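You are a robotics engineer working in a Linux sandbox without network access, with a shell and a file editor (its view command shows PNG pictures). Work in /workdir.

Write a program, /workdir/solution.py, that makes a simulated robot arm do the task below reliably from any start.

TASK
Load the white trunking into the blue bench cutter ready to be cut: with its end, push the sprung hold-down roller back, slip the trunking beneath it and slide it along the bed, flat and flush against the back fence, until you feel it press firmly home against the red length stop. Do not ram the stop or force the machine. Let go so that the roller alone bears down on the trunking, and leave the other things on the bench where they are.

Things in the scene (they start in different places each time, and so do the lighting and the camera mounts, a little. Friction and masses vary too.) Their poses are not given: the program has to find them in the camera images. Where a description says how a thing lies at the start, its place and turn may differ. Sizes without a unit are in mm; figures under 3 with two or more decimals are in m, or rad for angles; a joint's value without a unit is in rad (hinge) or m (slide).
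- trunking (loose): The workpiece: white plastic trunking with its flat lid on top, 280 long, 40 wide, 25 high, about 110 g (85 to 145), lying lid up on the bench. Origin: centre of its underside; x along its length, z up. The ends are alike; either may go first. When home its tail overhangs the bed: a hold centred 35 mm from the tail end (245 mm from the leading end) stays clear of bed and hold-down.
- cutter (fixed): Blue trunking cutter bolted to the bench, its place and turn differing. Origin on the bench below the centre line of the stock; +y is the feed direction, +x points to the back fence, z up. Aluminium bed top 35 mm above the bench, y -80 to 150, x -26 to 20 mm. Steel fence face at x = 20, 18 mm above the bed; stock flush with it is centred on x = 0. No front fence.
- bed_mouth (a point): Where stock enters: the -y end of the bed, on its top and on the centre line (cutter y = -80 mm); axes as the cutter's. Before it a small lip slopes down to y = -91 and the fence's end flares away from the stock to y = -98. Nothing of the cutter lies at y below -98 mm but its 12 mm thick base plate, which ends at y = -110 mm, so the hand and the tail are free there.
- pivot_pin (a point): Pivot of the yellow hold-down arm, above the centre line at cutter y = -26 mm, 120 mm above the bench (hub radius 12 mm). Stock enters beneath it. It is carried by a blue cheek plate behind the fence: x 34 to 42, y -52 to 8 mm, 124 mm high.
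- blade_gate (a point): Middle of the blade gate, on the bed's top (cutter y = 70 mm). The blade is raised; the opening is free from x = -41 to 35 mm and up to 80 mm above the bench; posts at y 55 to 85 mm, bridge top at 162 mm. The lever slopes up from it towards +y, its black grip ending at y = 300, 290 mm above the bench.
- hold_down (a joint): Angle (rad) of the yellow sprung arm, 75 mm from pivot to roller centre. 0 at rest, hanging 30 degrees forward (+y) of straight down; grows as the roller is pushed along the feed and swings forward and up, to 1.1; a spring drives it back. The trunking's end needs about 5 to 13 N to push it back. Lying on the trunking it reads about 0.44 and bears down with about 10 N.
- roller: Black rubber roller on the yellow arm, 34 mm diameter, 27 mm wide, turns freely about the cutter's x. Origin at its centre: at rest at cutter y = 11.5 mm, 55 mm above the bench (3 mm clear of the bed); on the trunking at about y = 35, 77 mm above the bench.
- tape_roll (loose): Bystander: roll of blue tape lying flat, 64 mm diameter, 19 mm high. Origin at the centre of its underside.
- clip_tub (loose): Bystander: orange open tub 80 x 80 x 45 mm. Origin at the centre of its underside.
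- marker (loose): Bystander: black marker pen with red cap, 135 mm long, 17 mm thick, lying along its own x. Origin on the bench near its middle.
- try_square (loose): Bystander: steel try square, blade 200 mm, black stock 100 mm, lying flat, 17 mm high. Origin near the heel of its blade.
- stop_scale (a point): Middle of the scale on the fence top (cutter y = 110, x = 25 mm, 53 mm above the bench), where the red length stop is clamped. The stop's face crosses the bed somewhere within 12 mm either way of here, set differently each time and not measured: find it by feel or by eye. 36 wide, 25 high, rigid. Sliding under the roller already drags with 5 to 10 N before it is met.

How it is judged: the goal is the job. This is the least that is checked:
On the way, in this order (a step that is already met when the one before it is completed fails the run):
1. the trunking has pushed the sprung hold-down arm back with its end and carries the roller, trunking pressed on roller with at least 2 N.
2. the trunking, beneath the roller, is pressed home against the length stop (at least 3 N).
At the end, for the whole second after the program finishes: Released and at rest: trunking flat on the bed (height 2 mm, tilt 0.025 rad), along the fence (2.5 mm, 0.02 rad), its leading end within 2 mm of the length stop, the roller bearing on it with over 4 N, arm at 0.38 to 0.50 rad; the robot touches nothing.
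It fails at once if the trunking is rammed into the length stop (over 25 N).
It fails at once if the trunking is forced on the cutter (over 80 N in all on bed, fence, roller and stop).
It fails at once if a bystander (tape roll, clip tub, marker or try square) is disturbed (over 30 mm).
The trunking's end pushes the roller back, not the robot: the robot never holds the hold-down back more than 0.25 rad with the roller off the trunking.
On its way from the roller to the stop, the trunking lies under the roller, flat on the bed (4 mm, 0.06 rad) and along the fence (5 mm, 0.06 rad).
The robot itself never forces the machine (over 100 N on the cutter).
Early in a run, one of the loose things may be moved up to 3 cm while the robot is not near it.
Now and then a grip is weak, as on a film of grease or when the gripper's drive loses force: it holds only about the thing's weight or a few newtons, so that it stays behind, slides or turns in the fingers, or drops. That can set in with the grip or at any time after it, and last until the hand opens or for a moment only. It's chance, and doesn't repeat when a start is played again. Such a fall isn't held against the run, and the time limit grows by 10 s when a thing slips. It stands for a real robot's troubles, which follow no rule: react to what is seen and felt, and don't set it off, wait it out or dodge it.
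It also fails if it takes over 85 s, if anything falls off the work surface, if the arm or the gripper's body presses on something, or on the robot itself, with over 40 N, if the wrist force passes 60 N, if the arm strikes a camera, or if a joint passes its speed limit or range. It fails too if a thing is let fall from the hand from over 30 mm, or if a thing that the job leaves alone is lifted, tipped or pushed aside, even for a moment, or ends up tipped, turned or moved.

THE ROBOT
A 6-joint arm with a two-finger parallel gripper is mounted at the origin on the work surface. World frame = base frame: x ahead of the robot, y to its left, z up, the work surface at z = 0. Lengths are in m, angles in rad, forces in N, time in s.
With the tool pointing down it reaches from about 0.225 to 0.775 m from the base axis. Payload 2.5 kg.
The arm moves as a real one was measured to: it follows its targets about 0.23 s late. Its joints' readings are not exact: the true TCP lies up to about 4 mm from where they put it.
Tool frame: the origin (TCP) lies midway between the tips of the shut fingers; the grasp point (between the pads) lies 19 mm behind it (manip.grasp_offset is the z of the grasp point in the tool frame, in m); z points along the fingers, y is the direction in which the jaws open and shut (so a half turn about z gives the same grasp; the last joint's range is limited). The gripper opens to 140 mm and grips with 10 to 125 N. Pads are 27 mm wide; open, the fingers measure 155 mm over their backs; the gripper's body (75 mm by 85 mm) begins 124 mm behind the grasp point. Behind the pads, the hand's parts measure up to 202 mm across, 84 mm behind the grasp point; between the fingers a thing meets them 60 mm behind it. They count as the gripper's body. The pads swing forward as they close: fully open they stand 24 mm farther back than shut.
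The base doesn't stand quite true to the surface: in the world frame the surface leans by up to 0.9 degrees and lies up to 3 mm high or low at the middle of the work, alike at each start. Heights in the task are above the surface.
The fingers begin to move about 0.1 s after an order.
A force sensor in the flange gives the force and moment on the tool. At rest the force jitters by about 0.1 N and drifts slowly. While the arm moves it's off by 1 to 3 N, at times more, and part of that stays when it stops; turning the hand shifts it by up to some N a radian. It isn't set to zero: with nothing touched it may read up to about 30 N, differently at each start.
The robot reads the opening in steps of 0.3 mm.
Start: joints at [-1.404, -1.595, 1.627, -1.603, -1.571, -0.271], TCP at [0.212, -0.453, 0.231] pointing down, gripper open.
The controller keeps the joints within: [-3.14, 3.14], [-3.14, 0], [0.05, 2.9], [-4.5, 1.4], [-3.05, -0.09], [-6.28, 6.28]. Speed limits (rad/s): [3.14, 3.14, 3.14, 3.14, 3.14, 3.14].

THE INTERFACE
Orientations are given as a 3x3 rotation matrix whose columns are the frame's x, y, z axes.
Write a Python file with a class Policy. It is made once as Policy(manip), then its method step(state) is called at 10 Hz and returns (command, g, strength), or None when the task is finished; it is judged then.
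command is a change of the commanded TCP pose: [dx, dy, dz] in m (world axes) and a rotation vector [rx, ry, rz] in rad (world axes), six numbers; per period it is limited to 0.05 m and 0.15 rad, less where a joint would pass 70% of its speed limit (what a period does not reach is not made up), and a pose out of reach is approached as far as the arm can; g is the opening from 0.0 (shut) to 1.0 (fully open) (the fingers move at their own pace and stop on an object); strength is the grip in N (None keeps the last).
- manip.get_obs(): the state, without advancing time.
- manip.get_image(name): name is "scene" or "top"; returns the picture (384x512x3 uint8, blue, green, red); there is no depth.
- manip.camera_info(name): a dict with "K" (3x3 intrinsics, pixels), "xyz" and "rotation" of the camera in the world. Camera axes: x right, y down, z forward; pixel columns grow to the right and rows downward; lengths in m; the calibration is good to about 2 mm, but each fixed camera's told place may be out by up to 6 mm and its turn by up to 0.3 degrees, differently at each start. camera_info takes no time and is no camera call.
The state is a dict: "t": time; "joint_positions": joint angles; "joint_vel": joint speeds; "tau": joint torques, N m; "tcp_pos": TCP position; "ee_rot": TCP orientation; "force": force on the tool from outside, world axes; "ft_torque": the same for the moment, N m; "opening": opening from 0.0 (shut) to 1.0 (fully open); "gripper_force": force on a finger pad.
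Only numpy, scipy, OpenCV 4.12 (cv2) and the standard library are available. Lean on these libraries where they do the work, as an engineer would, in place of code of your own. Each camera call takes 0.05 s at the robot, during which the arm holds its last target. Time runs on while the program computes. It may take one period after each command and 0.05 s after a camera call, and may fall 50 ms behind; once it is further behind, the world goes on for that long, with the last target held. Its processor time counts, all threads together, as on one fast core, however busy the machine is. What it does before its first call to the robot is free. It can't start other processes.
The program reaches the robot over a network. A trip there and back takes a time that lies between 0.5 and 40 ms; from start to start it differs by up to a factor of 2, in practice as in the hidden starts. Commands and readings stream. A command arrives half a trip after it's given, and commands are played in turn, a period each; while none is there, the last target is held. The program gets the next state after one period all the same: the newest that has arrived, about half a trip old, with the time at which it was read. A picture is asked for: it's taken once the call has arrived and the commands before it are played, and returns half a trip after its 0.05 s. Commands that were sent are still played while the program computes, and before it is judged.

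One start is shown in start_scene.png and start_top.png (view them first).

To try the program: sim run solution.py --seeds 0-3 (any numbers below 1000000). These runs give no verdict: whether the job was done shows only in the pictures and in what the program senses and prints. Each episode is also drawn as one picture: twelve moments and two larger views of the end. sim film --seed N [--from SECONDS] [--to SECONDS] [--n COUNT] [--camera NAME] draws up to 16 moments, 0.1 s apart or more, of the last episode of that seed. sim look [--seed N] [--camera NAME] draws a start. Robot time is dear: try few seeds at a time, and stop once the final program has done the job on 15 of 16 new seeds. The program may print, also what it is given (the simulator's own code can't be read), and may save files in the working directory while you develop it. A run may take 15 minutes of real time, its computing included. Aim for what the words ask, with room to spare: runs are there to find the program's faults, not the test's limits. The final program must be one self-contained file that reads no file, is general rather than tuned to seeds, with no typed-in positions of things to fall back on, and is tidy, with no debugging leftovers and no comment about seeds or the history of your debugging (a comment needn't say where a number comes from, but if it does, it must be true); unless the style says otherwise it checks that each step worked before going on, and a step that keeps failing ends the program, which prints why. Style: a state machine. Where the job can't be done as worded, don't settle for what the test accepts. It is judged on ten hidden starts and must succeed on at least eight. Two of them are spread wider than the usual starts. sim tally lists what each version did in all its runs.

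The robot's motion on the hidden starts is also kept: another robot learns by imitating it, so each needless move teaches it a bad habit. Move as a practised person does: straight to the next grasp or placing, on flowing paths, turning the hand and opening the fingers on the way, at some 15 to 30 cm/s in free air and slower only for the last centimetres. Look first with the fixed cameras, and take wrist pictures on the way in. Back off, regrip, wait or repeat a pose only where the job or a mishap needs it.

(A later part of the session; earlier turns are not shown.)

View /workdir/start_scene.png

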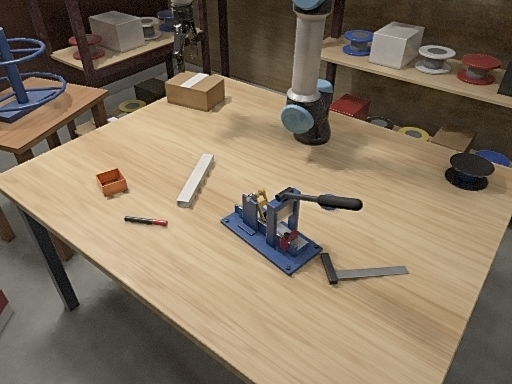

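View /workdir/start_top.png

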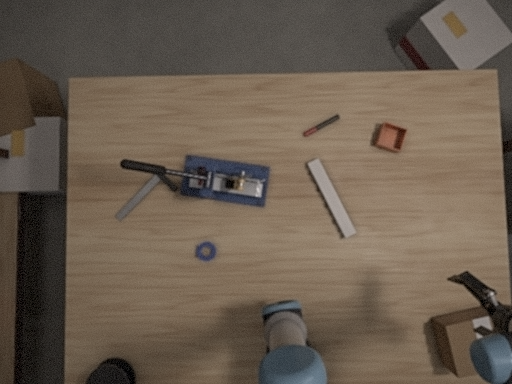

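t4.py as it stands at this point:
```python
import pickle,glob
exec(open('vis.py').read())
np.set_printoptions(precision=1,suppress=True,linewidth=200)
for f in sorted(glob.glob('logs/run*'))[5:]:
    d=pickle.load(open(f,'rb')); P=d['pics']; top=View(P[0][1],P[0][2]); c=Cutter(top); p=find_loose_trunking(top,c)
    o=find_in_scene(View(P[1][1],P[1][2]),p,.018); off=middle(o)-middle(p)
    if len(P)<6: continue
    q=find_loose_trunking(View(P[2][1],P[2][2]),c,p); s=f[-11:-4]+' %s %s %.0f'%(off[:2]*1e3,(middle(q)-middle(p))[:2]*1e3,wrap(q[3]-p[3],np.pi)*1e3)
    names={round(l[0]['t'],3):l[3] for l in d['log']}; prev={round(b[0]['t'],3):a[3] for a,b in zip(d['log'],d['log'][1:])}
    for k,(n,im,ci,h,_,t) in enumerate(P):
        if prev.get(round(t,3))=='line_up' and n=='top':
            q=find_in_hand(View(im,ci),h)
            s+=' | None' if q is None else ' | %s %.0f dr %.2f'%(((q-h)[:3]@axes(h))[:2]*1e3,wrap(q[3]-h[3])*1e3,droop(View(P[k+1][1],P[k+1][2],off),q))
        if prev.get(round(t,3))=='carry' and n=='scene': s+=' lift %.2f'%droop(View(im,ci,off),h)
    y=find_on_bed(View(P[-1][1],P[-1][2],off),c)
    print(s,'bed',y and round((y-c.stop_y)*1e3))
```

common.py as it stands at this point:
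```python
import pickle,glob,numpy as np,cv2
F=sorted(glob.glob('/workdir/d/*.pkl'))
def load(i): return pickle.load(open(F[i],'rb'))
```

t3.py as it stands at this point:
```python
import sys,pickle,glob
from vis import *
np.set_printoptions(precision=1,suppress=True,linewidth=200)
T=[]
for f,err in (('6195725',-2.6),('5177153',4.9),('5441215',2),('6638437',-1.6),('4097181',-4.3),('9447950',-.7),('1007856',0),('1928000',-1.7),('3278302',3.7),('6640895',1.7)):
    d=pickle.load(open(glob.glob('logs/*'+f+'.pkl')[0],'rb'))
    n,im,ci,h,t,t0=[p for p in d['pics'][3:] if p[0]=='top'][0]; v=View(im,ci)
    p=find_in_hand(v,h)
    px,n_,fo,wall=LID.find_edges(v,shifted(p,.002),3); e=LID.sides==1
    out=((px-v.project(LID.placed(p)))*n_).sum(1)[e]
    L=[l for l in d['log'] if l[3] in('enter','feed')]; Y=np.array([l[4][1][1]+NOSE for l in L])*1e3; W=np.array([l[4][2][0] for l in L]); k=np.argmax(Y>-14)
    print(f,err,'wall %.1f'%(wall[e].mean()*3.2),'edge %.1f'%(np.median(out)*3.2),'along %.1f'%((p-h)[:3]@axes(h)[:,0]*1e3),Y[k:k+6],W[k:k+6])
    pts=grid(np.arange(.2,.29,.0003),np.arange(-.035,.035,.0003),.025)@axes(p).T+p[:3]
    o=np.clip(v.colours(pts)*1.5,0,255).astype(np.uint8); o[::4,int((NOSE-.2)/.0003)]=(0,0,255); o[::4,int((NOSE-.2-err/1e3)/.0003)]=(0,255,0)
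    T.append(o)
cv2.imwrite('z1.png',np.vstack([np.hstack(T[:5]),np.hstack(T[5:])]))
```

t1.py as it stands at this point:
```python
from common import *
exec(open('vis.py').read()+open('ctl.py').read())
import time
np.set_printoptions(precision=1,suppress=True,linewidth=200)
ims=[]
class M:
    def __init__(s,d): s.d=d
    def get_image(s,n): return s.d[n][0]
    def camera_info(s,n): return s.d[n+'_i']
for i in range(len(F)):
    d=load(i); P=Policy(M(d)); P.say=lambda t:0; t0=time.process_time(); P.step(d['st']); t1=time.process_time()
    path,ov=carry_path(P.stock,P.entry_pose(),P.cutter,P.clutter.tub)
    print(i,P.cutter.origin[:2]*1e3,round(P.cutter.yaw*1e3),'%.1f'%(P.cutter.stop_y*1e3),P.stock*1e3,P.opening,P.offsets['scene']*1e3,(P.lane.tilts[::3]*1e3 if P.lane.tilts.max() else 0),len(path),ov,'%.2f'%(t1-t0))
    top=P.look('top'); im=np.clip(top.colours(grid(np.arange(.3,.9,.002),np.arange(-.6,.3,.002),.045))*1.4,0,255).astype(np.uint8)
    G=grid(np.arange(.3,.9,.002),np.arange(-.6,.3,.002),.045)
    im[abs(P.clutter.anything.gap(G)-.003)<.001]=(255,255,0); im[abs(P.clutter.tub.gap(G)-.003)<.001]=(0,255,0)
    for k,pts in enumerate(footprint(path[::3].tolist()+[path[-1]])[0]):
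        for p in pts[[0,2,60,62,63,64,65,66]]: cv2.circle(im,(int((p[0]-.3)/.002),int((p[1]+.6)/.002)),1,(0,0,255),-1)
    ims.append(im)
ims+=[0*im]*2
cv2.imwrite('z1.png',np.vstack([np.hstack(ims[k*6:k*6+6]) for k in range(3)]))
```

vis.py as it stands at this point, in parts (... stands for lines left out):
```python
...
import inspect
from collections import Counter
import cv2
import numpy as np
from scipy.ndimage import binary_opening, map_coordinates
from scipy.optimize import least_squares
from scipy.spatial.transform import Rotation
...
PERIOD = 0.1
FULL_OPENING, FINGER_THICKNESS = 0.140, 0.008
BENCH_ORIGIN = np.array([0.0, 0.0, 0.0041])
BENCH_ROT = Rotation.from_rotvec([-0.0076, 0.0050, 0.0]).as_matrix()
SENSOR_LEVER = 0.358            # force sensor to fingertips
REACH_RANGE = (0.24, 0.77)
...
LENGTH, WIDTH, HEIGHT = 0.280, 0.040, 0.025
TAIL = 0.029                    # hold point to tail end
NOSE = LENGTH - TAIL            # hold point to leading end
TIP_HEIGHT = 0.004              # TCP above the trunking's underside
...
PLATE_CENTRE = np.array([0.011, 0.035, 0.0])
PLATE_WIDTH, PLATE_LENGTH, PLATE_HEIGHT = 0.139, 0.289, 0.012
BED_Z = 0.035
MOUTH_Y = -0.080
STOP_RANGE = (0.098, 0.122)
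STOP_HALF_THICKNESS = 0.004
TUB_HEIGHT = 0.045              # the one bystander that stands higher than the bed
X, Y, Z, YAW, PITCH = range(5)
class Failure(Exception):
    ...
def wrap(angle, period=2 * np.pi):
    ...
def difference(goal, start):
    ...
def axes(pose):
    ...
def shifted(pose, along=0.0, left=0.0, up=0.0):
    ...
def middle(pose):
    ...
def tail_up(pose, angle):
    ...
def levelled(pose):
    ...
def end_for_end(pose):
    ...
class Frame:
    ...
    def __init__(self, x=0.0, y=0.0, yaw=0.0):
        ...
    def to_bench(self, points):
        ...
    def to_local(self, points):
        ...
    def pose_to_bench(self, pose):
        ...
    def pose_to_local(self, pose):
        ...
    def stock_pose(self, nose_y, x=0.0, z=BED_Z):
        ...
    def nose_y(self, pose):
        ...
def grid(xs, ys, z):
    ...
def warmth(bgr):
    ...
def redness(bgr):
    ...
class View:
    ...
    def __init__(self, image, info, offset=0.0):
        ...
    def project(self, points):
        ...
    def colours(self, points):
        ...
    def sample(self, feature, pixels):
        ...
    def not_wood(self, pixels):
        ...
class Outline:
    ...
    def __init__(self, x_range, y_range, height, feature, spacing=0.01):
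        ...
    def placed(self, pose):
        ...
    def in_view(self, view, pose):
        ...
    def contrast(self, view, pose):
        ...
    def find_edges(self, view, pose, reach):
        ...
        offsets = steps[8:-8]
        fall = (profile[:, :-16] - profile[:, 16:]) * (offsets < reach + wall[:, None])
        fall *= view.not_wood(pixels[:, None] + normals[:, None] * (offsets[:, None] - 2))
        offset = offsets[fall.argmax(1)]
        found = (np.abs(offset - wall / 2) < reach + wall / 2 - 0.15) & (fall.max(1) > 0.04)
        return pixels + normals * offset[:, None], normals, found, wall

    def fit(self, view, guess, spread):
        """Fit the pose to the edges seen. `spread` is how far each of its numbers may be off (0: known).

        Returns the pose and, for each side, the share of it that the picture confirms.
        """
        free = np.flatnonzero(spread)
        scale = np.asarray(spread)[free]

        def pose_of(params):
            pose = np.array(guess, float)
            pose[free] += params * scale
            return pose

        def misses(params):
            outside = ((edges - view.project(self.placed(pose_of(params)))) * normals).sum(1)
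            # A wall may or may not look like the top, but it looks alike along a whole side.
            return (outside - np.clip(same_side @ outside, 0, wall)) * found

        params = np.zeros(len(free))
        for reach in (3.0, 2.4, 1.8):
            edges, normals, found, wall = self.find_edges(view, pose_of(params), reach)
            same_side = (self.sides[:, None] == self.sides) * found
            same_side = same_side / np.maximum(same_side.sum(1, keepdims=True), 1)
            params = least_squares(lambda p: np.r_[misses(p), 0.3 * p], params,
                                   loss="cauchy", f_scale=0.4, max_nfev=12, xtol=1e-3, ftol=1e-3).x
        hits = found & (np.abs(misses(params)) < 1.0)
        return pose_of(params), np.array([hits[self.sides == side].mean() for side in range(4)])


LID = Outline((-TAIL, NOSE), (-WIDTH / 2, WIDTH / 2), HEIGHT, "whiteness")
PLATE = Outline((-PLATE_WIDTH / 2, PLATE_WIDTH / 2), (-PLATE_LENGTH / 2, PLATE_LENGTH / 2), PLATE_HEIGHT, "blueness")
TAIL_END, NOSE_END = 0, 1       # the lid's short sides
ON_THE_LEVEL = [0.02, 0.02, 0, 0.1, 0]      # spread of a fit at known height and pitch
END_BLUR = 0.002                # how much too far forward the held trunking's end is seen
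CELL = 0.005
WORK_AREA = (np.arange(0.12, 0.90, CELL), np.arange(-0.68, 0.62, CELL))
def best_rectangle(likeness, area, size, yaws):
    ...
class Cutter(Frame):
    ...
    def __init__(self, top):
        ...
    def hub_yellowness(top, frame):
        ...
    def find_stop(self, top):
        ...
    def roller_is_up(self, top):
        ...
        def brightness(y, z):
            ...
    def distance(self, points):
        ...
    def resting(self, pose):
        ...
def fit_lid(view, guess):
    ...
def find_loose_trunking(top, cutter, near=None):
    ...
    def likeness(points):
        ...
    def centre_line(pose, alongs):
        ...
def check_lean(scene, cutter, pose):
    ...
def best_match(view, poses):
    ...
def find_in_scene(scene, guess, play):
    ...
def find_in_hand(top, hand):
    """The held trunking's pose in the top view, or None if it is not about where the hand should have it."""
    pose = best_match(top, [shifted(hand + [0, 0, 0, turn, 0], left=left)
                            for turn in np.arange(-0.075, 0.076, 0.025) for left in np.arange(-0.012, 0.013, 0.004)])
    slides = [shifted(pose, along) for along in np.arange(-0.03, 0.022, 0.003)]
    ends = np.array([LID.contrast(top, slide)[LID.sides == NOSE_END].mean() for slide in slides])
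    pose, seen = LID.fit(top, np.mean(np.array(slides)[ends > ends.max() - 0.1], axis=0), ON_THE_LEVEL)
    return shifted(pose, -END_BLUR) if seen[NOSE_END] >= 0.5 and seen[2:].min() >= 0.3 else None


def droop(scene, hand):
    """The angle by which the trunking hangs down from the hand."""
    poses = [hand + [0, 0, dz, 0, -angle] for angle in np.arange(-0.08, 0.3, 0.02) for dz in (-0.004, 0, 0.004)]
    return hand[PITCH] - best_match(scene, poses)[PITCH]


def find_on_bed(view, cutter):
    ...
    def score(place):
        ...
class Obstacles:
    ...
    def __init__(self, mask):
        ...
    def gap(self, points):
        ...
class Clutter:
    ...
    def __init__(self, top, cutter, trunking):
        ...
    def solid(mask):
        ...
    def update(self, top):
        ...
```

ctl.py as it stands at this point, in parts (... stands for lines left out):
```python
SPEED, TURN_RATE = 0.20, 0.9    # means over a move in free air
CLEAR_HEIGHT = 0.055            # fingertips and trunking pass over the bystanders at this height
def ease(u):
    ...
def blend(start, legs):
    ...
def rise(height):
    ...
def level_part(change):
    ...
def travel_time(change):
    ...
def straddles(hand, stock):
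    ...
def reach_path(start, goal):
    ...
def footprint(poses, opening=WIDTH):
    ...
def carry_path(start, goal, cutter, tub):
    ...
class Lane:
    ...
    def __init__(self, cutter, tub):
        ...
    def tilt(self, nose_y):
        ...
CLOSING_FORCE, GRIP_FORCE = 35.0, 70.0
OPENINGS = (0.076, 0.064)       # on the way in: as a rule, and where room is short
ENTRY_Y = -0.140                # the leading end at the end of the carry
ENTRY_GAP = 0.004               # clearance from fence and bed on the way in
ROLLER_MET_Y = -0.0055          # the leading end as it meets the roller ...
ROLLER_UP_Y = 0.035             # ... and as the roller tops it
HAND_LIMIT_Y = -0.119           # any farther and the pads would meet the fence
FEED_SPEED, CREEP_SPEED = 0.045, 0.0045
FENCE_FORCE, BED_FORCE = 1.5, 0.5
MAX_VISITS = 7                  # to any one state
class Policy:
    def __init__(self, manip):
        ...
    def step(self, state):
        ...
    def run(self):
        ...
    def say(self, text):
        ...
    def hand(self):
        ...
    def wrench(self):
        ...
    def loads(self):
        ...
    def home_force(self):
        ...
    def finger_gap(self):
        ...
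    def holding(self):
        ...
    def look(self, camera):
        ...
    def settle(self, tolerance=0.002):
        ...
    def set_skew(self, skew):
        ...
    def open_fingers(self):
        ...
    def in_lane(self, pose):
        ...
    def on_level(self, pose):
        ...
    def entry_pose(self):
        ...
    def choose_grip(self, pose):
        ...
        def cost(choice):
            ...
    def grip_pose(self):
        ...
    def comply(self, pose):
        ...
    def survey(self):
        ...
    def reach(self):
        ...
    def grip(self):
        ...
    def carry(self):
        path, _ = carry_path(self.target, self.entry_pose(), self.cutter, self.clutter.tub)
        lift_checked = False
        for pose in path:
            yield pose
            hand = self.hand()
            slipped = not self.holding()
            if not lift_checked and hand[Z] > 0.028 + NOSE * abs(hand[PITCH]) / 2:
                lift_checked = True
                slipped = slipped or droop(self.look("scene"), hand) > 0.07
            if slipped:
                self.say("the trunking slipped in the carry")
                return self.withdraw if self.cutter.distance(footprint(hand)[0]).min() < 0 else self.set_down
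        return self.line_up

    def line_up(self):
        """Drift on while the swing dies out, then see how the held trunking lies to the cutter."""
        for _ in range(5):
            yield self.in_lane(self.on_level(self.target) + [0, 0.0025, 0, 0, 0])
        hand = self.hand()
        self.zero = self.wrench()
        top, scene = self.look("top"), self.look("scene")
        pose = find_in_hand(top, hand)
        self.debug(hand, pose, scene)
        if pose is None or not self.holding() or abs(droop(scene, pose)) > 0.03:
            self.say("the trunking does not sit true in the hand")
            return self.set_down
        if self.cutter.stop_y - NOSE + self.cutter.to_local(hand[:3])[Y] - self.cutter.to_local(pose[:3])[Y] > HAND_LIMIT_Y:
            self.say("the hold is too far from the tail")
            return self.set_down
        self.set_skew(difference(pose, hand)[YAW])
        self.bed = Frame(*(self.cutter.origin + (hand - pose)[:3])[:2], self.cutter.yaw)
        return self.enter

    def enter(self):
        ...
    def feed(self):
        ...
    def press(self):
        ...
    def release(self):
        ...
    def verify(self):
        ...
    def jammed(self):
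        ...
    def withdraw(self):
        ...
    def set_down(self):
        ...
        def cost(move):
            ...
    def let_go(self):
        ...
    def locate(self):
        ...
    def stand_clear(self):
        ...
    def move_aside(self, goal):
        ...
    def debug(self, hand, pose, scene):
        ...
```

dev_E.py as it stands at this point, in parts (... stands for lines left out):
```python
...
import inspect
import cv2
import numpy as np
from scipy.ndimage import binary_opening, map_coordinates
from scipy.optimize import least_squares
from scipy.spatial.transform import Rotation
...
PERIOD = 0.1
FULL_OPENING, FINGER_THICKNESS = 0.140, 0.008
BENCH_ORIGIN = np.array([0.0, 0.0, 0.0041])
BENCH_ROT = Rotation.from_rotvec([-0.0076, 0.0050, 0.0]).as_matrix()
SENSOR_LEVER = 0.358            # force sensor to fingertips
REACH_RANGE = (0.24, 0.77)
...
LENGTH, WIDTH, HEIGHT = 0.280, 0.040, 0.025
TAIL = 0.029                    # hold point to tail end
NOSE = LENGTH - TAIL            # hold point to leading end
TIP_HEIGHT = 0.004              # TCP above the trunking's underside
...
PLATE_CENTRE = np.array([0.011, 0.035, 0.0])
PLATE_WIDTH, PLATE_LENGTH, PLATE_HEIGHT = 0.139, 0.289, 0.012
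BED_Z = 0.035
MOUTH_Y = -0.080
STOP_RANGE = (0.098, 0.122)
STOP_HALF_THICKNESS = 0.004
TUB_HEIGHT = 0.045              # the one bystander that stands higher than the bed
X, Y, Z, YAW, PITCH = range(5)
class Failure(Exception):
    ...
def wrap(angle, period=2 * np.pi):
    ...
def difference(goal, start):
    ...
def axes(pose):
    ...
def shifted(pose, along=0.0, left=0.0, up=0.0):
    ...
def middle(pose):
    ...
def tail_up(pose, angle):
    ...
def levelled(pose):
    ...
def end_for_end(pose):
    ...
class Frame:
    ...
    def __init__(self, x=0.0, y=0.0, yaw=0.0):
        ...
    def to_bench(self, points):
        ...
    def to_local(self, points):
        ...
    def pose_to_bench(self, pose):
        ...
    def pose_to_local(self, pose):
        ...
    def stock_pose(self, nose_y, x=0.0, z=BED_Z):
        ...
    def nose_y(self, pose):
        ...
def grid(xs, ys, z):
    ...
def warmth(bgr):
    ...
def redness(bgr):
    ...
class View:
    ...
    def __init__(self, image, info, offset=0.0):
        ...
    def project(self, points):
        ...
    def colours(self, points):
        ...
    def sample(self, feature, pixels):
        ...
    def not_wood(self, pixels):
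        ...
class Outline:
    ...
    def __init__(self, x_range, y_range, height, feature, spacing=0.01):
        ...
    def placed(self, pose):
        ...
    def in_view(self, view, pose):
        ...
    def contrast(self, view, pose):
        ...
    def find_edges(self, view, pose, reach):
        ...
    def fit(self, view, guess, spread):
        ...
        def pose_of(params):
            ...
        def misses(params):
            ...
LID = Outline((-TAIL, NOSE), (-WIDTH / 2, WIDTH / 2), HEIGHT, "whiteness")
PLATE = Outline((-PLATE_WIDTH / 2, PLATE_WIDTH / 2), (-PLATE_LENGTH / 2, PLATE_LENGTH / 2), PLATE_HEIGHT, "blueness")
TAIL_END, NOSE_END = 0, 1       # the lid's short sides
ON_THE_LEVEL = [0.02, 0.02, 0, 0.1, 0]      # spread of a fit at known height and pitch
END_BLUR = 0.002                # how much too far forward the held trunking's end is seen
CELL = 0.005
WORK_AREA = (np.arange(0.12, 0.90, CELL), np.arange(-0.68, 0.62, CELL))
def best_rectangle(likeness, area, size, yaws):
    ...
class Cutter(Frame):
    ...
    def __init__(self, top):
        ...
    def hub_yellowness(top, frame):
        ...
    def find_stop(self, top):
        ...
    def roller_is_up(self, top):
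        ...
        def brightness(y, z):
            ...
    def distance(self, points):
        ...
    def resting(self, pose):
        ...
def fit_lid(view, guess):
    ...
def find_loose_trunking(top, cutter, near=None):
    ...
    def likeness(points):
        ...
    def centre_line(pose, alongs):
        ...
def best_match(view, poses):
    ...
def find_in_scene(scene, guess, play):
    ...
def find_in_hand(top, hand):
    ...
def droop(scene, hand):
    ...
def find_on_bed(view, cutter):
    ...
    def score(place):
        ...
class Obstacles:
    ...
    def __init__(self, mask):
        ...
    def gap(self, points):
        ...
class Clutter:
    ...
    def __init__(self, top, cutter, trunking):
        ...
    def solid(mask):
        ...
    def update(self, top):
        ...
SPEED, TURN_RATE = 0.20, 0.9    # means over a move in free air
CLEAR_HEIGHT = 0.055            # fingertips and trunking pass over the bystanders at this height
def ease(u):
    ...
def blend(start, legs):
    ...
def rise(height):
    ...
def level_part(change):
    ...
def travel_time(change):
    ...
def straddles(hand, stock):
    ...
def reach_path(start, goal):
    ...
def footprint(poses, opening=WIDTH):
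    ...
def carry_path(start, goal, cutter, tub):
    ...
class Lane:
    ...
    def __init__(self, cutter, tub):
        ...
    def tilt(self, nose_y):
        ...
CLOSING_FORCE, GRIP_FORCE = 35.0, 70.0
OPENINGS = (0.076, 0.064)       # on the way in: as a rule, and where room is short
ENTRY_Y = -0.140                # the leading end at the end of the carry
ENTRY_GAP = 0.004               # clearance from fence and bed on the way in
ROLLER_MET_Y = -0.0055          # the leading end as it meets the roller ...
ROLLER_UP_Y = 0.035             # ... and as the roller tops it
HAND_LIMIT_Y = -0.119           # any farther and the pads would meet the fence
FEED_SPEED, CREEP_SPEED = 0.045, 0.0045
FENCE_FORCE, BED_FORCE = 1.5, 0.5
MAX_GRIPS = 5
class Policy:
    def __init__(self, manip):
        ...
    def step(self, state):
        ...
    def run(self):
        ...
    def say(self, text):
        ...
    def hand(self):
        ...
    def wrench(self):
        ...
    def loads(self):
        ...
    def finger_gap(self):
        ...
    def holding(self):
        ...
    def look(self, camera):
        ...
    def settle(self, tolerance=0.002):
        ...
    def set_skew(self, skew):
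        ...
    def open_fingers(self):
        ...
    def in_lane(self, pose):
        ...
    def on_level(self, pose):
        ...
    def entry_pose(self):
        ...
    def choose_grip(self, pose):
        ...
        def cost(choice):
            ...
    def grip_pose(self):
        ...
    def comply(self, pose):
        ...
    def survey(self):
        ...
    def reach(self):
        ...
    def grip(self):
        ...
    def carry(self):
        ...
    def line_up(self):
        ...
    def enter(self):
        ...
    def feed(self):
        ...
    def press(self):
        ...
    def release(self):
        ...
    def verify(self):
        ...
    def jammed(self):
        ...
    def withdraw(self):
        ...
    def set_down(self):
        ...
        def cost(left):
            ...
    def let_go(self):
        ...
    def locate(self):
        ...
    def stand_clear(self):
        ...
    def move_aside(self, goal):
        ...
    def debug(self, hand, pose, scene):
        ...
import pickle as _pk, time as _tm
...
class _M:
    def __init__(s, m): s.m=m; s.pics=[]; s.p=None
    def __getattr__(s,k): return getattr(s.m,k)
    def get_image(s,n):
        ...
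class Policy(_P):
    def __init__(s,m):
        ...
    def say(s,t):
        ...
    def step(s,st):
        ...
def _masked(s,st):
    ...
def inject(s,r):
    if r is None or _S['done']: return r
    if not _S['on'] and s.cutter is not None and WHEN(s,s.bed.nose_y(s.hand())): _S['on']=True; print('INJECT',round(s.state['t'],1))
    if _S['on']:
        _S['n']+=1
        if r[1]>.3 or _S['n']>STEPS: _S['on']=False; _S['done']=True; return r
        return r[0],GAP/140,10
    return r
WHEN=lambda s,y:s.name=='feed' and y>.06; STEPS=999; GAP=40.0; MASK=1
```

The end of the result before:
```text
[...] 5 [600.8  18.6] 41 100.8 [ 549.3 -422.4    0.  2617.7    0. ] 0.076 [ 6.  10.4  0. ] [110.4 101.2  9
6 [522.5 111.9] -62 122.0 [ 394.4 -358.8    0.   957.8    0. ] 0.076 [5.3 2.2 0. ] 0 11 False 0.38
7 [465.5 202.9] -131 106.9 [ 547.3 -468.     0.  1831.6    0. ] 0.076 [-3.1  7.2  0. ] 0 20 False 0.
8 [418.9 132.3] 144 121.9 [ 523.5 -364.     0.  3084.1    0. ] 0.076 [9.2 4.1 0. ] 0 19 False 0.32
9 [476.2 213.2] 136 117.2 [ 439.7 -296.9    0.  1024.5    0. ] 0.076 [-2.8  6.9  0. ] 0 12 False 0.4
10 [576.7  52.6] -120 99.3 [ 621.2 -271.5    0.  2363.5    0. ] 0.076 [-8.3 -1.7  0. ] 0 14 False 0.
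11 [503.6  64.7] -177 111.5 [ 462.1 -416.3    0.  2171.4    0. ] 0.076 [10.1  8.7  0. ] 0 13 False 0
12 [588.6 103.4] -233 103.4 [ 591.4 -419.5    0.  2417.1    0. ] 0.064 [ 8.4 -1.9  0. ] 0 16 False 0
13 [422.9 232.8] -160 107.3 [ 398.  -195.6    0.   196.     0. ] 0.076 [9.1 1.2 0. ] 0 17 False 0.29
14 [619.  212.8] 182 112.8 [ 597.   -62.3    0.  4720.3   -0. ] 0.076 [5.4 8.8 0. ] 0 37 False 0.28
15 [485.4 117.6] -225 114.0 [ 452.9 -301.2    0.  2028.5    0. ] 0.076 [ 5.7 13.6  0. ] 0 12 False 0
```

```bash
cd /workdir; python3 - <<'E'
s=open('vis.py').read()
s=s.replace('''    return hand[PITCH] - best_match(scene, poses)[PITCH]''','''    pose, _ = LID.fit(scene, best_match(scene, poses), [0, 0, 0.005, 0, 0.05])
    return hand[PITCH] - pose[PITCH]''')
open('vis.py','w').write(s)
E
sed -i 's/dr %.2f/dr %.3f/' t4.py; python3 t4.py | cut -d' ' -f1,6-; cat > t3.py <<'E'
from common import *
from vis import *
np.set_printoptions(precision=2,suppress=True,linewidth=200)
of=Outline.fit; R=[]
def f(s,v,*a):
    r=of(s,v,*a); R.append((v,a[0],r)); return r
Outline.fit=f
d=pickle.load(open(glob.glob('logs/*1509888.pkl')[0],'rb')); n,im,ci,h,t,t0=d['pics'][4]; find_in_hand(View(im,ci),h)
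d=load(14); v=View(d['top'][0],d['top_i']); c=Cutter(v); R.pop(); find_loose_trunking(v,c)
T=[]
for v,g,(p,seen) in R:
    print((p-g)*1e3,seen)
    pts=grid(np.arange(-.05,.29,.0003),np.arange(-.035,.035,.0003),.025)@axes(p).T+p[:3]
    o=np.clip(v.colours(pts)*1.5,0,255).astype(np.uint8); w=v.sample('whiteness',v.project(pts)); w=np.dstack([np.clip((w-3.6)*170,0,255)*(.6+.4*v.not_wood(v.project(pts)))]*3).astype(np.uint8)
    for q in LID.points:
        for m in(o,w): cv2.circle(m,(int((q[0]+.05)/.0003),int((q[1]+.035)/.0003)),2,(0,0,255),-1)
    T+=[o,w]
cv2.imwrite('z1.png',np.vstack(T))
E
python3 t3.py
```

View /workdir/z1.png

```text
3278302 10.5] -1 lift -0.01 | [ 1.2 -3.3] 7 dr -0.005 bed 2
6640895  0.2] 1 lift 0.02 | [-0.4 -1.8] -15 dr -0.001 bed -1
4676828 0.  -0.1] 0 lift 0.00 | [ 2.3 -0.3] 21 dr 0.005 lift -0.01 | [-25.   -0.4] 8 dr 0.005 bed 1
5441215 -1 lift -0.01 | [ 2.5 -2.3] 16 dr 0.003 bed 4
6195725 -0.4] 0 lift -0.01 | [-2.6  3.8] 3 dr 0.008 bed 7
6638437  0.9] -2 lift 0.01 | [-5.4  0.4] -6 dr 0.011 bed 1
5177153 0.2 -0.2] -2 lift 0.04 | [ 2.4 -2. ] 13 dr 0.024 bed 4
4097181  2.7] 3 lift 0.01 | [-3.5  1.8] -22 dr 0.009 bed -6
9447950  7.8] -0 lift -0.02 | [-3.  -6.7] 0 dr 0.001 bed -4
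1007856 0.9 -1. ] -1 lift 0.02 | [-1.4  2.5] 1 dr 0.007 bed 0
1928000 -0.] -1 lift 0.01 | [-4.9  5.3] -4 dr 0.017 bed -1
3736952 2.7] 2 lift 0.01 | [-3.5  1.9] -24 dr 0.008 bed -6
7883286  1. ] 3 lift 0.01 | [-4.9  1.4] -7 dr 0.011 lift 0.02 | [-2.4  0. ] -10 dr 0.015 bed 1
8551395 -2 lift -0.01 lift -0.01 | [ 2.2 -2.3] 14 dr -0.001 bed 4
2816169 0.1 -0.1] -2 lift 0.19 lift 0.04 | [ 0.9 -1.3] 11 dr 0.018 bed 4
1509888 2.8] 2 lift 0.01 | None lift 0.01 | [1.6 2.3] -8 dr 0.009 lift 0.02 | [1. 2.] -11 dr 0.009 bed -6
6892253 0. ] -3 lift 0.01 | [-5.1  1.3] -7 dr 0.012 lift 0.06 | [-2.6 -0.2] -9 dr 0.060 lift 0.02 | [-3.1  0. ] -13 dr 0.016 bed 0
[-2.77  5.2   0.   -1.3   0.  ] [1.   0.   0.96 0.93]
[-1.21 -1.26  0.    7.93  0.  ] [1.   1.   0.96 0.61]
```

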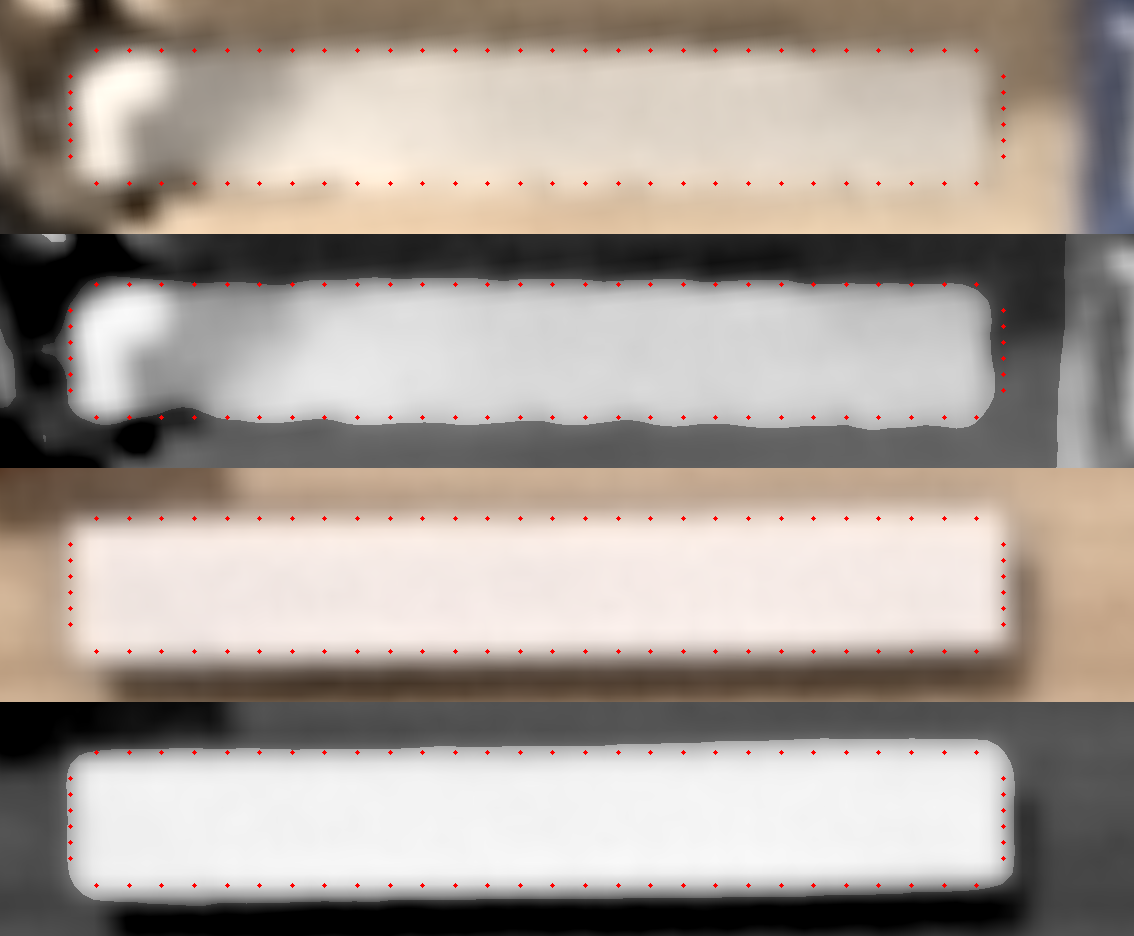

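```bash
cd /workdir; python3 - <<'E'
def rep(s,a,b):
    assert s.count(a)==1,(s.count(a),a); return s.replace(a,b)
s=open('vis.py').read()
a=s.index('    def fit(self'); b=s.index('LID = ')
s=s[:a]+'''    def fit(self, view, guess, spread, hidden_side=None):
        """Fit the pose to the edges seen. `spread` is how far each of its numbers may be off (0: known).

        Returns the pose and, for each side, the share of it that the picture confirms.
        """
        free = np.flatnonzero(spread)
        scale = np.asarray(spread)[free]

        def pose_of(params):
            pose = np.array(guess, float)
            pose[free] += params * scale
            return pose

        def outside(params):
            return ((edges - view.project(self.placed(pose_of(params)))) * normals).sum(1)

        def misses(params, offset_weight):
            # Blur and walls shift a whole side alike, so its offset counts for less than its direction.
            out = outside(params)
            offset = side_mean @ out
            return (out - offset + offset_weight * (offset - np.clip(offset, 0, wall))) * found

        params = np.zeros(len(free))
        for reach in (3.0, 2.4, 2.0):
            edges, normals, found, wall = self.find_edges(view, pose_of(params), reach)
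            found &= self.sides != hidden_side
            out = outside(params)
            side_mean = (self.sides[:, None] == self.sides) * found * np.exp(-(out[:, None] - out) ** 2 / 2)
            side_mean = np.tile(side_mean.sum(0), (len(out), 1)) ** 2 * (self.sides[:, None] == self.sides)
            side_mean /= np.maximum(side_mean.sum(1, keepdims=True), 1e-9)
            params = least_squares(lambda p: np.r_[misses(p, 0.35), 0.1 * p], params,
                                   loss="cauchy", f_scale=0.4, max_nfev=12, xtol=1e-3, ftol=1e-3).x
        hits = found & (np.abs(misses(params, 1.0)) < 1.2)
        return pose_of(params), np.array([hits[self.sides == side].mean() for side in range(4)])


'''+s[b:]
s=rep(s,'''            side_mean = (self.sides[:, None] == self.sides) * found * np.exp(-(out[:, None] - out) ** 2 / 2)
            side_mean = np.tile(side_mean.sum(0), (len(out), 1)) ** 2 * (self.sides[:, None] == self.sides)
''','''            same_side = (self.sides[:, None] == self.sides) * found
            agreement = (same_side * np.exp(-(out[:, None] - out) ** 2 / 2)).sum(1)
            side_mean = same_side * agreement ** 2
''')
s=rep(s,"axis=0), ON_THE_LEVEL)","axis=0), ON_THE_LEVEL, TAIL_END)")
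s=rep(s,"[0, 0, 0.005, 0, 0.05])","[0, 0, 0.005, 0, 0.05], TAIL_END)")
open('vis.py','w').write(s)
E
sed -i 's/abs(droop(scene, pose)) > 0.03/abs(droop(scene, pose)) > 0.035/' ctl.py
python3 t4.py; python3 t1.py | cut -c1-90; python3 t3.py
```

View /workdir/z1.png

```text
3278302 [-1.3  9.2] [14.9 10.5] -1 lift -0.01 | [ 2.5 -2.7] 4 dr -0.013 bed 2
6640895 [ 6.2 10.9] [0.1 0.2] -1 lift 0.01 | [-0.6 -1.5] -15 dr -0.002 bed -1
4676828 [15.8  2.4] [ 0.6 -0.4] 0 lift -0.00 | [ 1.4 -0.2] 20 dr 0.002 lift -0.00 | [-23.4  -0. ] 6 dr 0.001 bed 1
5441215 [5.1 2.2] [-0.2 -0.4] -1 lift -0.05 | [ 0.5 -1.8] 13 dr 0.002 bed 4
6195725 [-4.8 -5.8] [ 0.2 -0.3] 1 lift -0.00 | [-2.5  3.6] 4 dr -0.005 bed 7
6638437 [-3.1  7.3] [-0.4  0.9] 1 lift 0.01 | [-4.5  0.3] -3 dr 0.011 bed 1
5177153 [ 4.2 -5.9] [0.2 0. ] -2 lift -0.02 | [ 1.1 -1.1] 6 dr 0.006 bed 4
4097181 [8.8 3.7] [14.7  2.5] 3 lift 0.02 | [-4.9  1.9] -23 dr 0.005 bed -4
9447950 [-2.7  6.9] [18.5  7.8] -0 lift -0.05 | [-3.4 -6.5] -1 dr 0.000 bed -4
1007856 [9.8 8.7] [ 0.7 -0.5] -1 lift 0.01 | [-1.7  3.2] -3 dr -0.008 bed 1
1928000 [ 8.8 -2.8] [ 0.9 -0.8] -1 lift 0.01 | [-5.3  5.7] -6 dr 0.004 bed -1
3736952 [8.8 3.7] [14.8  2.6] 2 lift 0.02 | [-5.7  1.7] -23 dr 0.006 bed -4
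7883286 [-3.1  7.3] [-0.5  1.1] 1 lift 0.01 | [-4.4  0.6] -6 dr 0.009 lift 0.02 | [-1.5 -0.2] -8 dr 0.011 bed 0
8551395 [5.1 2.2] [-0.2 -0.3] -2 lift -0.06 lift -0.01 | [ 0.  -1.7] 10 dr -0.001 bed 4
2816169 [ 4.2 -5.9] [ 0.1 -0. ] -1 lift 0.17 lift -0.02 | [-0.1 -0.4] 4 dr 0.002 bed 5
1509888 [8.8 3.7] [14.7  2.6] 2 lift 0.02 | [-6.   2.3] -23 dr 0.003 lift 0.01 | [-2.6  2.4] -10 dr -0.001 lift 0.01 | [-0.9  2.1] -14 dr -0.005 bed -4
6892253 [-3.1  7.3] [-0.2 -0.2] 1 lift 0.01 | [-4.   0.6] -5 dr 0.009 lift 0.06 | [-1.1  0.1] -10 dr 0.053 lift 0.02 | [-2.1  0.3] -11 dr 0.010 bed 0
0 [557.9 236.9] 225 107.2 [ 675.9 -294.3    0.  2425.8    0. ] 0.076 [16.3  2.   0. ] 0 12
1 [548.5  51. ] -245 117.7 [ 601.2 -372.2    0.  2851.1    0. ] 0.076 [0.4 3.8 0. ] 0 21 F
2 [598.2 135. ] -205 110.4 [ 533.4 -250.8    0.  2595.4    0. ] 0.076 [-1.3  9.3  0. ] 0 1
3 [508.3 224.2] -210 116.9 [ 606.4 -182.3    0.  2627.7    0. ] 0.076 [-5.4 -5.5  0. ] 0 1
4 [539.2  79.1] -113 98.1 [ 474.9 -482.5    0.  1060.4    0. ] 0.076 [ 4.2 -5.9  0. ] 0 13
5 [600.9  18.7] 41 100.7 [ 549.4 -422.4    0.  2617.9    0. ] 0.076 [ 6.1 10.7  0. ] [110.
6 [522.4 111.9] -62 122.0 [ 394.5 -358.8    0.   957.8    0. ] 0.076 [5.1 2.2 0. ] 0 11 Fa
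7 [465.6 202.9] -131 106.9 [ 547.3 -468.     0.  1830.9    0. ] 0.076 [-3.   7.3  0. ] 0 2
8 [419.  132.3] 143 122.0 [ 523.9 -363.9    0.  3084.1    0. ] 0.076 [8.7 3.5 0. ] 0 19 Fa
9 [476.2 213.2] 136 117.1 [ 439.7 -296.9    0.  1024.4    0. ] 0.076 [-2.7  7.   0. ] 0 12
10 [576.6  52.6] -120 99.4 [ 621.2 -271.5    0.  2363.5    0. ] 0.076 [-8.3 -1.7  0. ] 0 1
11 [503.7  64.7] -178 111.4 [ 462.1 -416.4    0.  2171.2    0. ] 0.076 [9.8 8.9 0. ] 0 13 
12 [588.7 103.4] -233 103.4 [ 591.4 -419.5    0.  2417.3    0. ] 0.064 [ 9.  -3.4  0. ] 0 
13 [422.9 232.8] -160 107.3 [ 398.  -195.7    0.   196.2    0. ] 0.076 [9.1 1.2 0. ] 0 17 
14 [619.1 212.8] 182 112.9 [ 597.9  -62.3    0.  4706.9   -0. ] 0.076 [5.9 8.8 0. ] 0 37 F
15 [485.5 117.7] -224 113.9 [ 452.9 -301.2    0.  2028.7    0. ] 0.076 [ 5.6 14.1  0. ] 0 
[-1.79 -2.82  0.    1.86  0.  ] [0.   1.   0.93 1.  ]
[-3.31 -1.3   0.   -5.46  0.  ] [1.   1.   0.96 1.  ]
```

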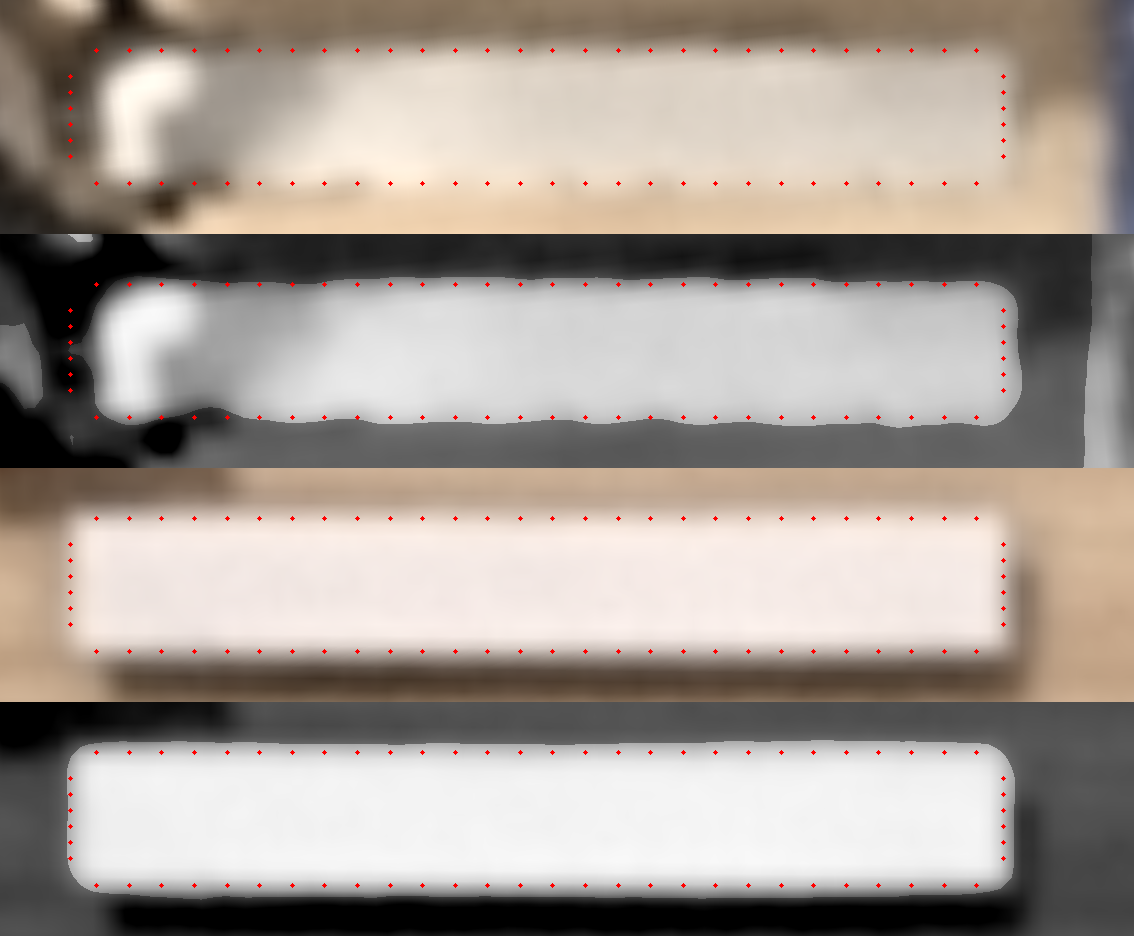

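```bash
cd /workdir; sed -i 's/hand) > 0.07/hand) > 0.085/' ctl.py; . ./mk.sh; rm o_?.txt
mk F "s.name=='feed' and y>.06" 3 40.0 1; mk H "s.name=='feed' and y>s.cutter.stop_y-.004" 999 40.0 1; mk L "s.name=='line_up'" 999 39.9 1; mk M "s.name=='feed' and y>.005" 3 40.0 1
sim run dev_F.py --seeds 14 > o_F.txt & sim run dev_H.py --seeds 13 > o_H.txt & sim run dev_L.py --seeds 3 > o_L.txt & sim run dev_M.py --seeds 15 > o_M.txt; wait; cat o_?.txt | grep -v drawn
cat vis.py ctl.py hook.py > dev.py; sim run dev.py --seeds 100-107 | grep -v drawn
```

```text
seed 14: ran (23.06 s, 0.18 s of it while the program computed)
  peaks (forces smoothed over 0.04 s; joint_speed as a share of its limit): {'wrist_N': 15.44, 'joint_speed': 0.41}
  printed:
    3923872
    held [12.7 -2.7 -0. ] -2.7 droop -0.01 off [6.03 8.73 0.  ] lane [0. 0. 0. 0. 0. 0. 0.]
    INJECT 13.9
    survey@0.0 reach@0.0 reach@3.2 grip@4.8 carry@5.2 line_up@8.9 enter@9.4 feed@11.9 press@20.2 release@20.5
    verify True 0.11 0.11287694137597416
    verify@21.6 the trunking is loaded@21.6
    fence x 0.2 at y -45 | roller y -4.7 peak 9.5 | drag 5.4 | stop seen 112.9 felt 125.8 push 15.0 | end x 1.0 z 36.6 yaw -2.0 loads [5.16 0.88 2.57 0.37] grips 1
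1 run
seed 13: ran (17.58 s, 0.26 s of it while the program computed)
  peaks (forces smoothed over 0.04 s; joint_speed as a share of its limit): {'wrist_N': 15.74, 'joint_speed': 0.33}
  printed:
    4040068
    held [ 1.9 -6.   0. ] 25.0 droop 0.01 off [-8.39 -1.86  0.  ] lane [0. 0. 0. 0. 0. 0. 0.]
    INJECT 13.6
    survey@0.0 reach@0.0 reach@2.7 grip@4.3 carry@4.6 line_up@6.1 enter@6.6 feed@9.3 press@14.7 release@15.0
    verify True 0.10200000000000001 0.09936031362392485
    verify@16.1 the trunking is loaded@16.1
    fence x -0.3 at y -46 | roller y -5.9 peak 9.6 | drag 5.5 | stop seen 99.4 felt 99.7 push 16.0 | end x 0.4 z 35.5 yaw -2.9 loads [ 5.4  -1.51  0.77  0.06] grips 1
1 run
seed 3: ran (30.48 s, 0.45 s of it while the program computed)
  peaks (forces smoothed over 0.04 s; joint_speed as a share of its limit): {'wrist_N': 16.6, 'joint_speed': 0.47}
  printed:
    3606600
    INJECT 5.3
    held [ 1.3 -1.3  0.3] 10.4 droop 0.18 off [ 6.17 10.91  0.  ] lane [0.11 0.09 0.08 0.08 0.07 0.06 0.  ]
    survey@0.0 reach@0.0 grip@3.0 carry@3.4 line_up@5.3 the trunking does not sit true in the hand@5.8
    set_down@5.8 let_go@7.8 locate@8.3 reach@8.3 grip@9.2 carry@9.5 the trunking slipped in the carry@9.8
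    held [ 2.2 -1.6  0.1] 6.4 droop 0.09 off [ 6.17 10.91  0.  ] lane [0.11 0.09 0.08 0.08 0.07 0.06 0.  ]
    set_down@9.8 let_go@10.7 locate@11.2 reach@11.2 grip@12.1 carry@12.4 line_up@13.8 the trunking does not sit true in the hand@14.3
    held [ 4.1 -2.4  0.2] 2.8 droop 0.00 off [ 6.17 10.91  0.  ] lane [0.11 0.09 0.08 0.08 0.07 0.06 0.  ]
    set_down@14.3 let_go@16.2 locate@16.7 reach@16.7 grip@17.6 carry@17.9 line_up@19.3 enter@19.8 feed@22.4 press@27.6 release@27.9
    verify True 0.1 0.10069818995856407
    verify@29.0 the trunking is loaded@29.0
    fence x 0.2 at y -44 | roller y -0.7 peak 9.9 | drag 5.6 | stop seen 100.7 felt 103.2 push 16.0 | end x 1.3 z 35.6 yaw -0.1 loads [6.4  0.17 2.26 0.38] grips 4
1 run
seed 15: ran (23.32 s, 0.24 s of it while the program computed)
  peaks (forces smoothed over 0.04 s; joint_speed as a share of its limit): {'wrist_N': 34.93, 'joint_speed': 0.32}
  printed:
    6810683
    survey@0.0 reach@0.0 grip@2.6 carry@2.9 the trunking slipped in the carry@3.2
    set_down@3.2 let_go@3.9 locate@4.5 reach@4.5 grip@5.4 carry@5.7 the trunking slipped in the carry@6.0
    held [-3.4 -0.  -0. ] -4.6 droop 0.00 off [ 5.49 14.01  0.  ] lane [0. 0. 0. 0. 0. 0. 0.]
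    INJECT 13.6
    set_down@6.0 let_go@6.7 locate@7.2 reach@7.2 grip@8.1 carry@8.4 line_up@9.6 enter@10.1 feed@12.9 press@20.5 release@20.8
    verify True 0.11 0.11390771508391732
    verify@21.9 the trunking is loaded@21.9
    fence x -0.9 at y -52 | roller y -2.9 peak 14.5 | drag 6.0 | stop seen 113.9 felt 125.2 push 14.9 | end x -0.9 z 36.2 yaw -5.6 loads [6.16 0.39 2.43 0.37] grips 3
1 run
seed 100: ran (16.28 s, 0.2 s of it while the program computed)
  peaks (forces smoothed over 0.04 s; joint_speed as a share of its limit): {'wrist_N': 15.4, 'joint_speed': 0.37}
  printed:
    6661349
    held [-3.3 -1.   0. ] 13.7 droop 0.01 off [0.61 8.38 0.  ] lane [0. 0. 0. 0. 0. 0. 0.]
    survey@0.0 reach@0.0 grip@2.8 carry@3.0 line_up@4.8 enter@5.3 feed@8.1 press@13.4 release@13.7
    verify True 0.122 0.122
    verify@14.8 the trunking is loaded@14.8
    fence x -0.3 at y -47 | roller y -3.4 peak 11.7 | drag 5.9 | stop seen 122.0 felt 121.5 push 15.4 | end x -0.1 z 35.6 yaw -2.4 loads [6.73 0.67 2.37 0.37] grips 1
seed 101: ran (16.11 s, 0.26 s of it while the program computed)
  peaks (forces smoothed over 0.04 s; joint_speed as a share of its limit): {'wrist_N': 16.72, 'joint_speed': 0.28}
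  printed:
    4051031
    held [ 3.4 -0.5 -0.1] -2.8 droop -0.00 off [ 4.72 -1.2   0.  ] lane [0.09 0.08 0.07 0.06 0.04 0.   0.  ]
    survey@0.0 reach@0.0 grip@2.8 carry@3.1 line_up@4.9 enter@5.4 feed@8.1 press@13.2 release@13.5
    verify True 0.108 0.10666719111929242
    verify@14.6 the trunking is loaded@14.6
    fence x 1.0 at y -32 | roller y -2.6 peak 11.6 | drag 7.1 | stop seen 106.7 felt 107.0 push 15.5 | end x -0.4 z 35.7 yaw -8.0 loads [6.85 0.83 2.58 0.41] grips 1
seed 102: ran (16.97 s, 0.14 s of it while the program computed)
  peaks (forces smoothed over 0.04 s; joint_speed as a share of its limit): {'wrist_N': 14.6, 'joint_speed': 0.27}
  printed:
    1543257
    held [ 8.2 -8.  -0. ] 32.5 droop -0.01 off [-1.32  3.49  0.  ] lane [0. 0. 0. 0. 0. 0. 0.]
    survey@0.0 reach@0.0 reach@2.5 grip@4.2 carry@4.5 line_up@5.8 enter@6.3 feed@8.9 press@14.1 release@14.4
    verify True 0.116 0.11595771273893277
    verify@15.5 the trunking is loaded@15.5
    fence x -1.3 at y -59 | roller y -1.0 peak 10.6 | drag 5.4 | stop seen 116.0 felt 117.6 push 14.3 | end x -0.3 z 35.9 yaw -1.3 loads [5.52 0.46 1.82 0.32] grips 1
seed 103: ran (16.63 s, 0.21 s of it while the program computed)
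  peaks (forces smoothed over 0.04 s; joint_speed as a share of its limit): {'wrist_N': 15.14, 'joint_speed': 0.32}
  printed:
    2875115
    held [ 0.6 -5.1  0. ] -18.1 droop 0.00 off [ 2.32 -7.09  0.  ] lane [0. 0. 0. 0. 0. 0. 0.]
    survey@0.0 reach@0.0 reach@1.9 grip@2.8 carry@3.0 line_up@5.2 enter@5.7 feed@8.4 press@13.8 release@14.1
    verify True 0.12 0.12015212466855166
    verify@15.2 the trunking is loaded@15.2
    fence x -1.8 at y -61 | roller y -3.0 peak 10.7 | drag 6.4 | stop seen 120.2 felt 120.6 push 15.4 | end x -0.6 z 35.9 yaw -3.3 loads [6.51 0.89 2.05 0.32] grips 1
seed 104: ran (18.83 s, 0.26 s of it while the program computed)
  peaks (forces smoothed over 0.04 s; joint_speed as a share of its limit): {'wrist_N': 14.65, 'joint_speed': 0.33}
  printed:
    6033348
    survey@0.0 reach@0.0 grip@3.2 carry@3.5 the trunking slipped in the carry@3.9
    held [4.3 4.  0. ] -13.8 droop 0.01 off [ 4.17 -1.61  0.  ] lane [0. 0. 0. 0. 0. 0. 0.]
    set_down@3.9 let_go@4.6 locate@5.1 reach@5.1 grip@6.0 carry@6.3 line_up@7.9 enter@8.4 feed@11.0 press@16.0 release@16.3
    verify True 0.11 0.1084199133758091
    verify@17.4 the trunking is loaded@17.4
    fence x 0.7 at y -40 | roller y -4.5 peak 10.3 | drag 5.3 | stop seen 108.4 felt 107.0 push 15.2 | end x 1.7 z 35.9 yaw -3.0 loads [5.23 0.67 1.19 0.29] grips 2
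seed 105: ran (17.08 s, 0.18 s of it while the program computed)
  peaks (forces smoothed over 0.04 s; joint_speed as a share of its limit): {'wrist_N': 16.21, 'joint_speed': 0.25}
  printed:
    0580452
    held [ 0.8 -5.5 -0. ] 20.4 droop -0.00 off [ -7.9  -13.71   0.  ] lane [0. 0. 0. 0. 0. 0. 0.]
    survey@0.0 reach@0.0 reach@2.3 grip@4.0 carry@4.3 line_up@5.3 enter@5.8 feed@8.5 press@14.2 release@14.5
    verify True 0.112 0.10573955158395178
    verify@15.6 the trunking is loaded@15.6
    fence x 0.1 at y -43 | roller y -3.6 peak 12.5 | drag 7.1 | stop seen 105.7 felt 108.3 push 15.6 | end x -1.1 z 36.0 yaw -5.3 loads [6.76 0.54 2.73 0.42] grips 1
seed 106: ran (22.52 s, 0.3 s of it while the program computed)
  peaks (forces smoothed over 0.04 s; joint_speed as a share of its limit): {'wrist_N': 14.09, 'joint_speed': 0.29}
  printed:
    9108121
    survey@0.0 reach@0.0 grip@2.8 carry@3.1 the trunking slipped in the carry@4.2
    set_down@4.2 let_go@5.1 locate@5.6 reach@5.6 grip@6.5 carry@6.8 the trunking slipped in the carry@7.1
    held [-3.1 -0.8 -0. ] 3.4 droop 0.00 off [-1.   1.8  0. ] lane [0. 0. 0. 0. 0. 0. 0.]
    set_down@7.1 let_go@7.8 locate@8.3 reach@8.3 grip@9.2 carry@9.5 line_up@10.8 enter@11.3 feed@14.1 press@19.6 release@19.9
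    verify True 0.123 0.122
    verify@21.0 the trunking is loaded@21.0
    fence x -0.8 at y -52 | roller y -2.7 peak 11.1 | drag 6.7 | stop seen 122.0 felt 123.2 push 14.3 | end x -0.3 z 35.8 yaw -1.1 loads [ 6.8  -0.04  2.18  0.36] grips 3
seed 107: ran (14.54 s, 0.21 s of it while the program computed)
  peaks (forces smoothed over 0.04 s; joint_speed as a share of its limit): {'wrist_N': 17.0, 'joint_speed': 0.38}
  printed:
    5053998
    held [ 0.2  1.3 -0. ] -13.0 droop 0.00 off [8.28 4.46 0.  ] lane [0. 0. 0. 0. 0. 0. 0.]
    survey@0.0 reach@0.0 grip@2.2 carry@2.5 line_up@3.5 enter@4.0 feed@6.7 press@11.7 release@12.0
    verify True 0.111 0.11208175886405622
    verify@13.1 the trunking is loaded@13.1
    fence x -0.8 at y -53 | roller y -3.6 peak 12.5 | drag 7.6 | stop seen 112.1 felt 110.9 push 17.1 | end x -0.9 z 35.7 yaw -4.2 loads [7.9  0.04 2.28 0.36] grips 1
8 run
```

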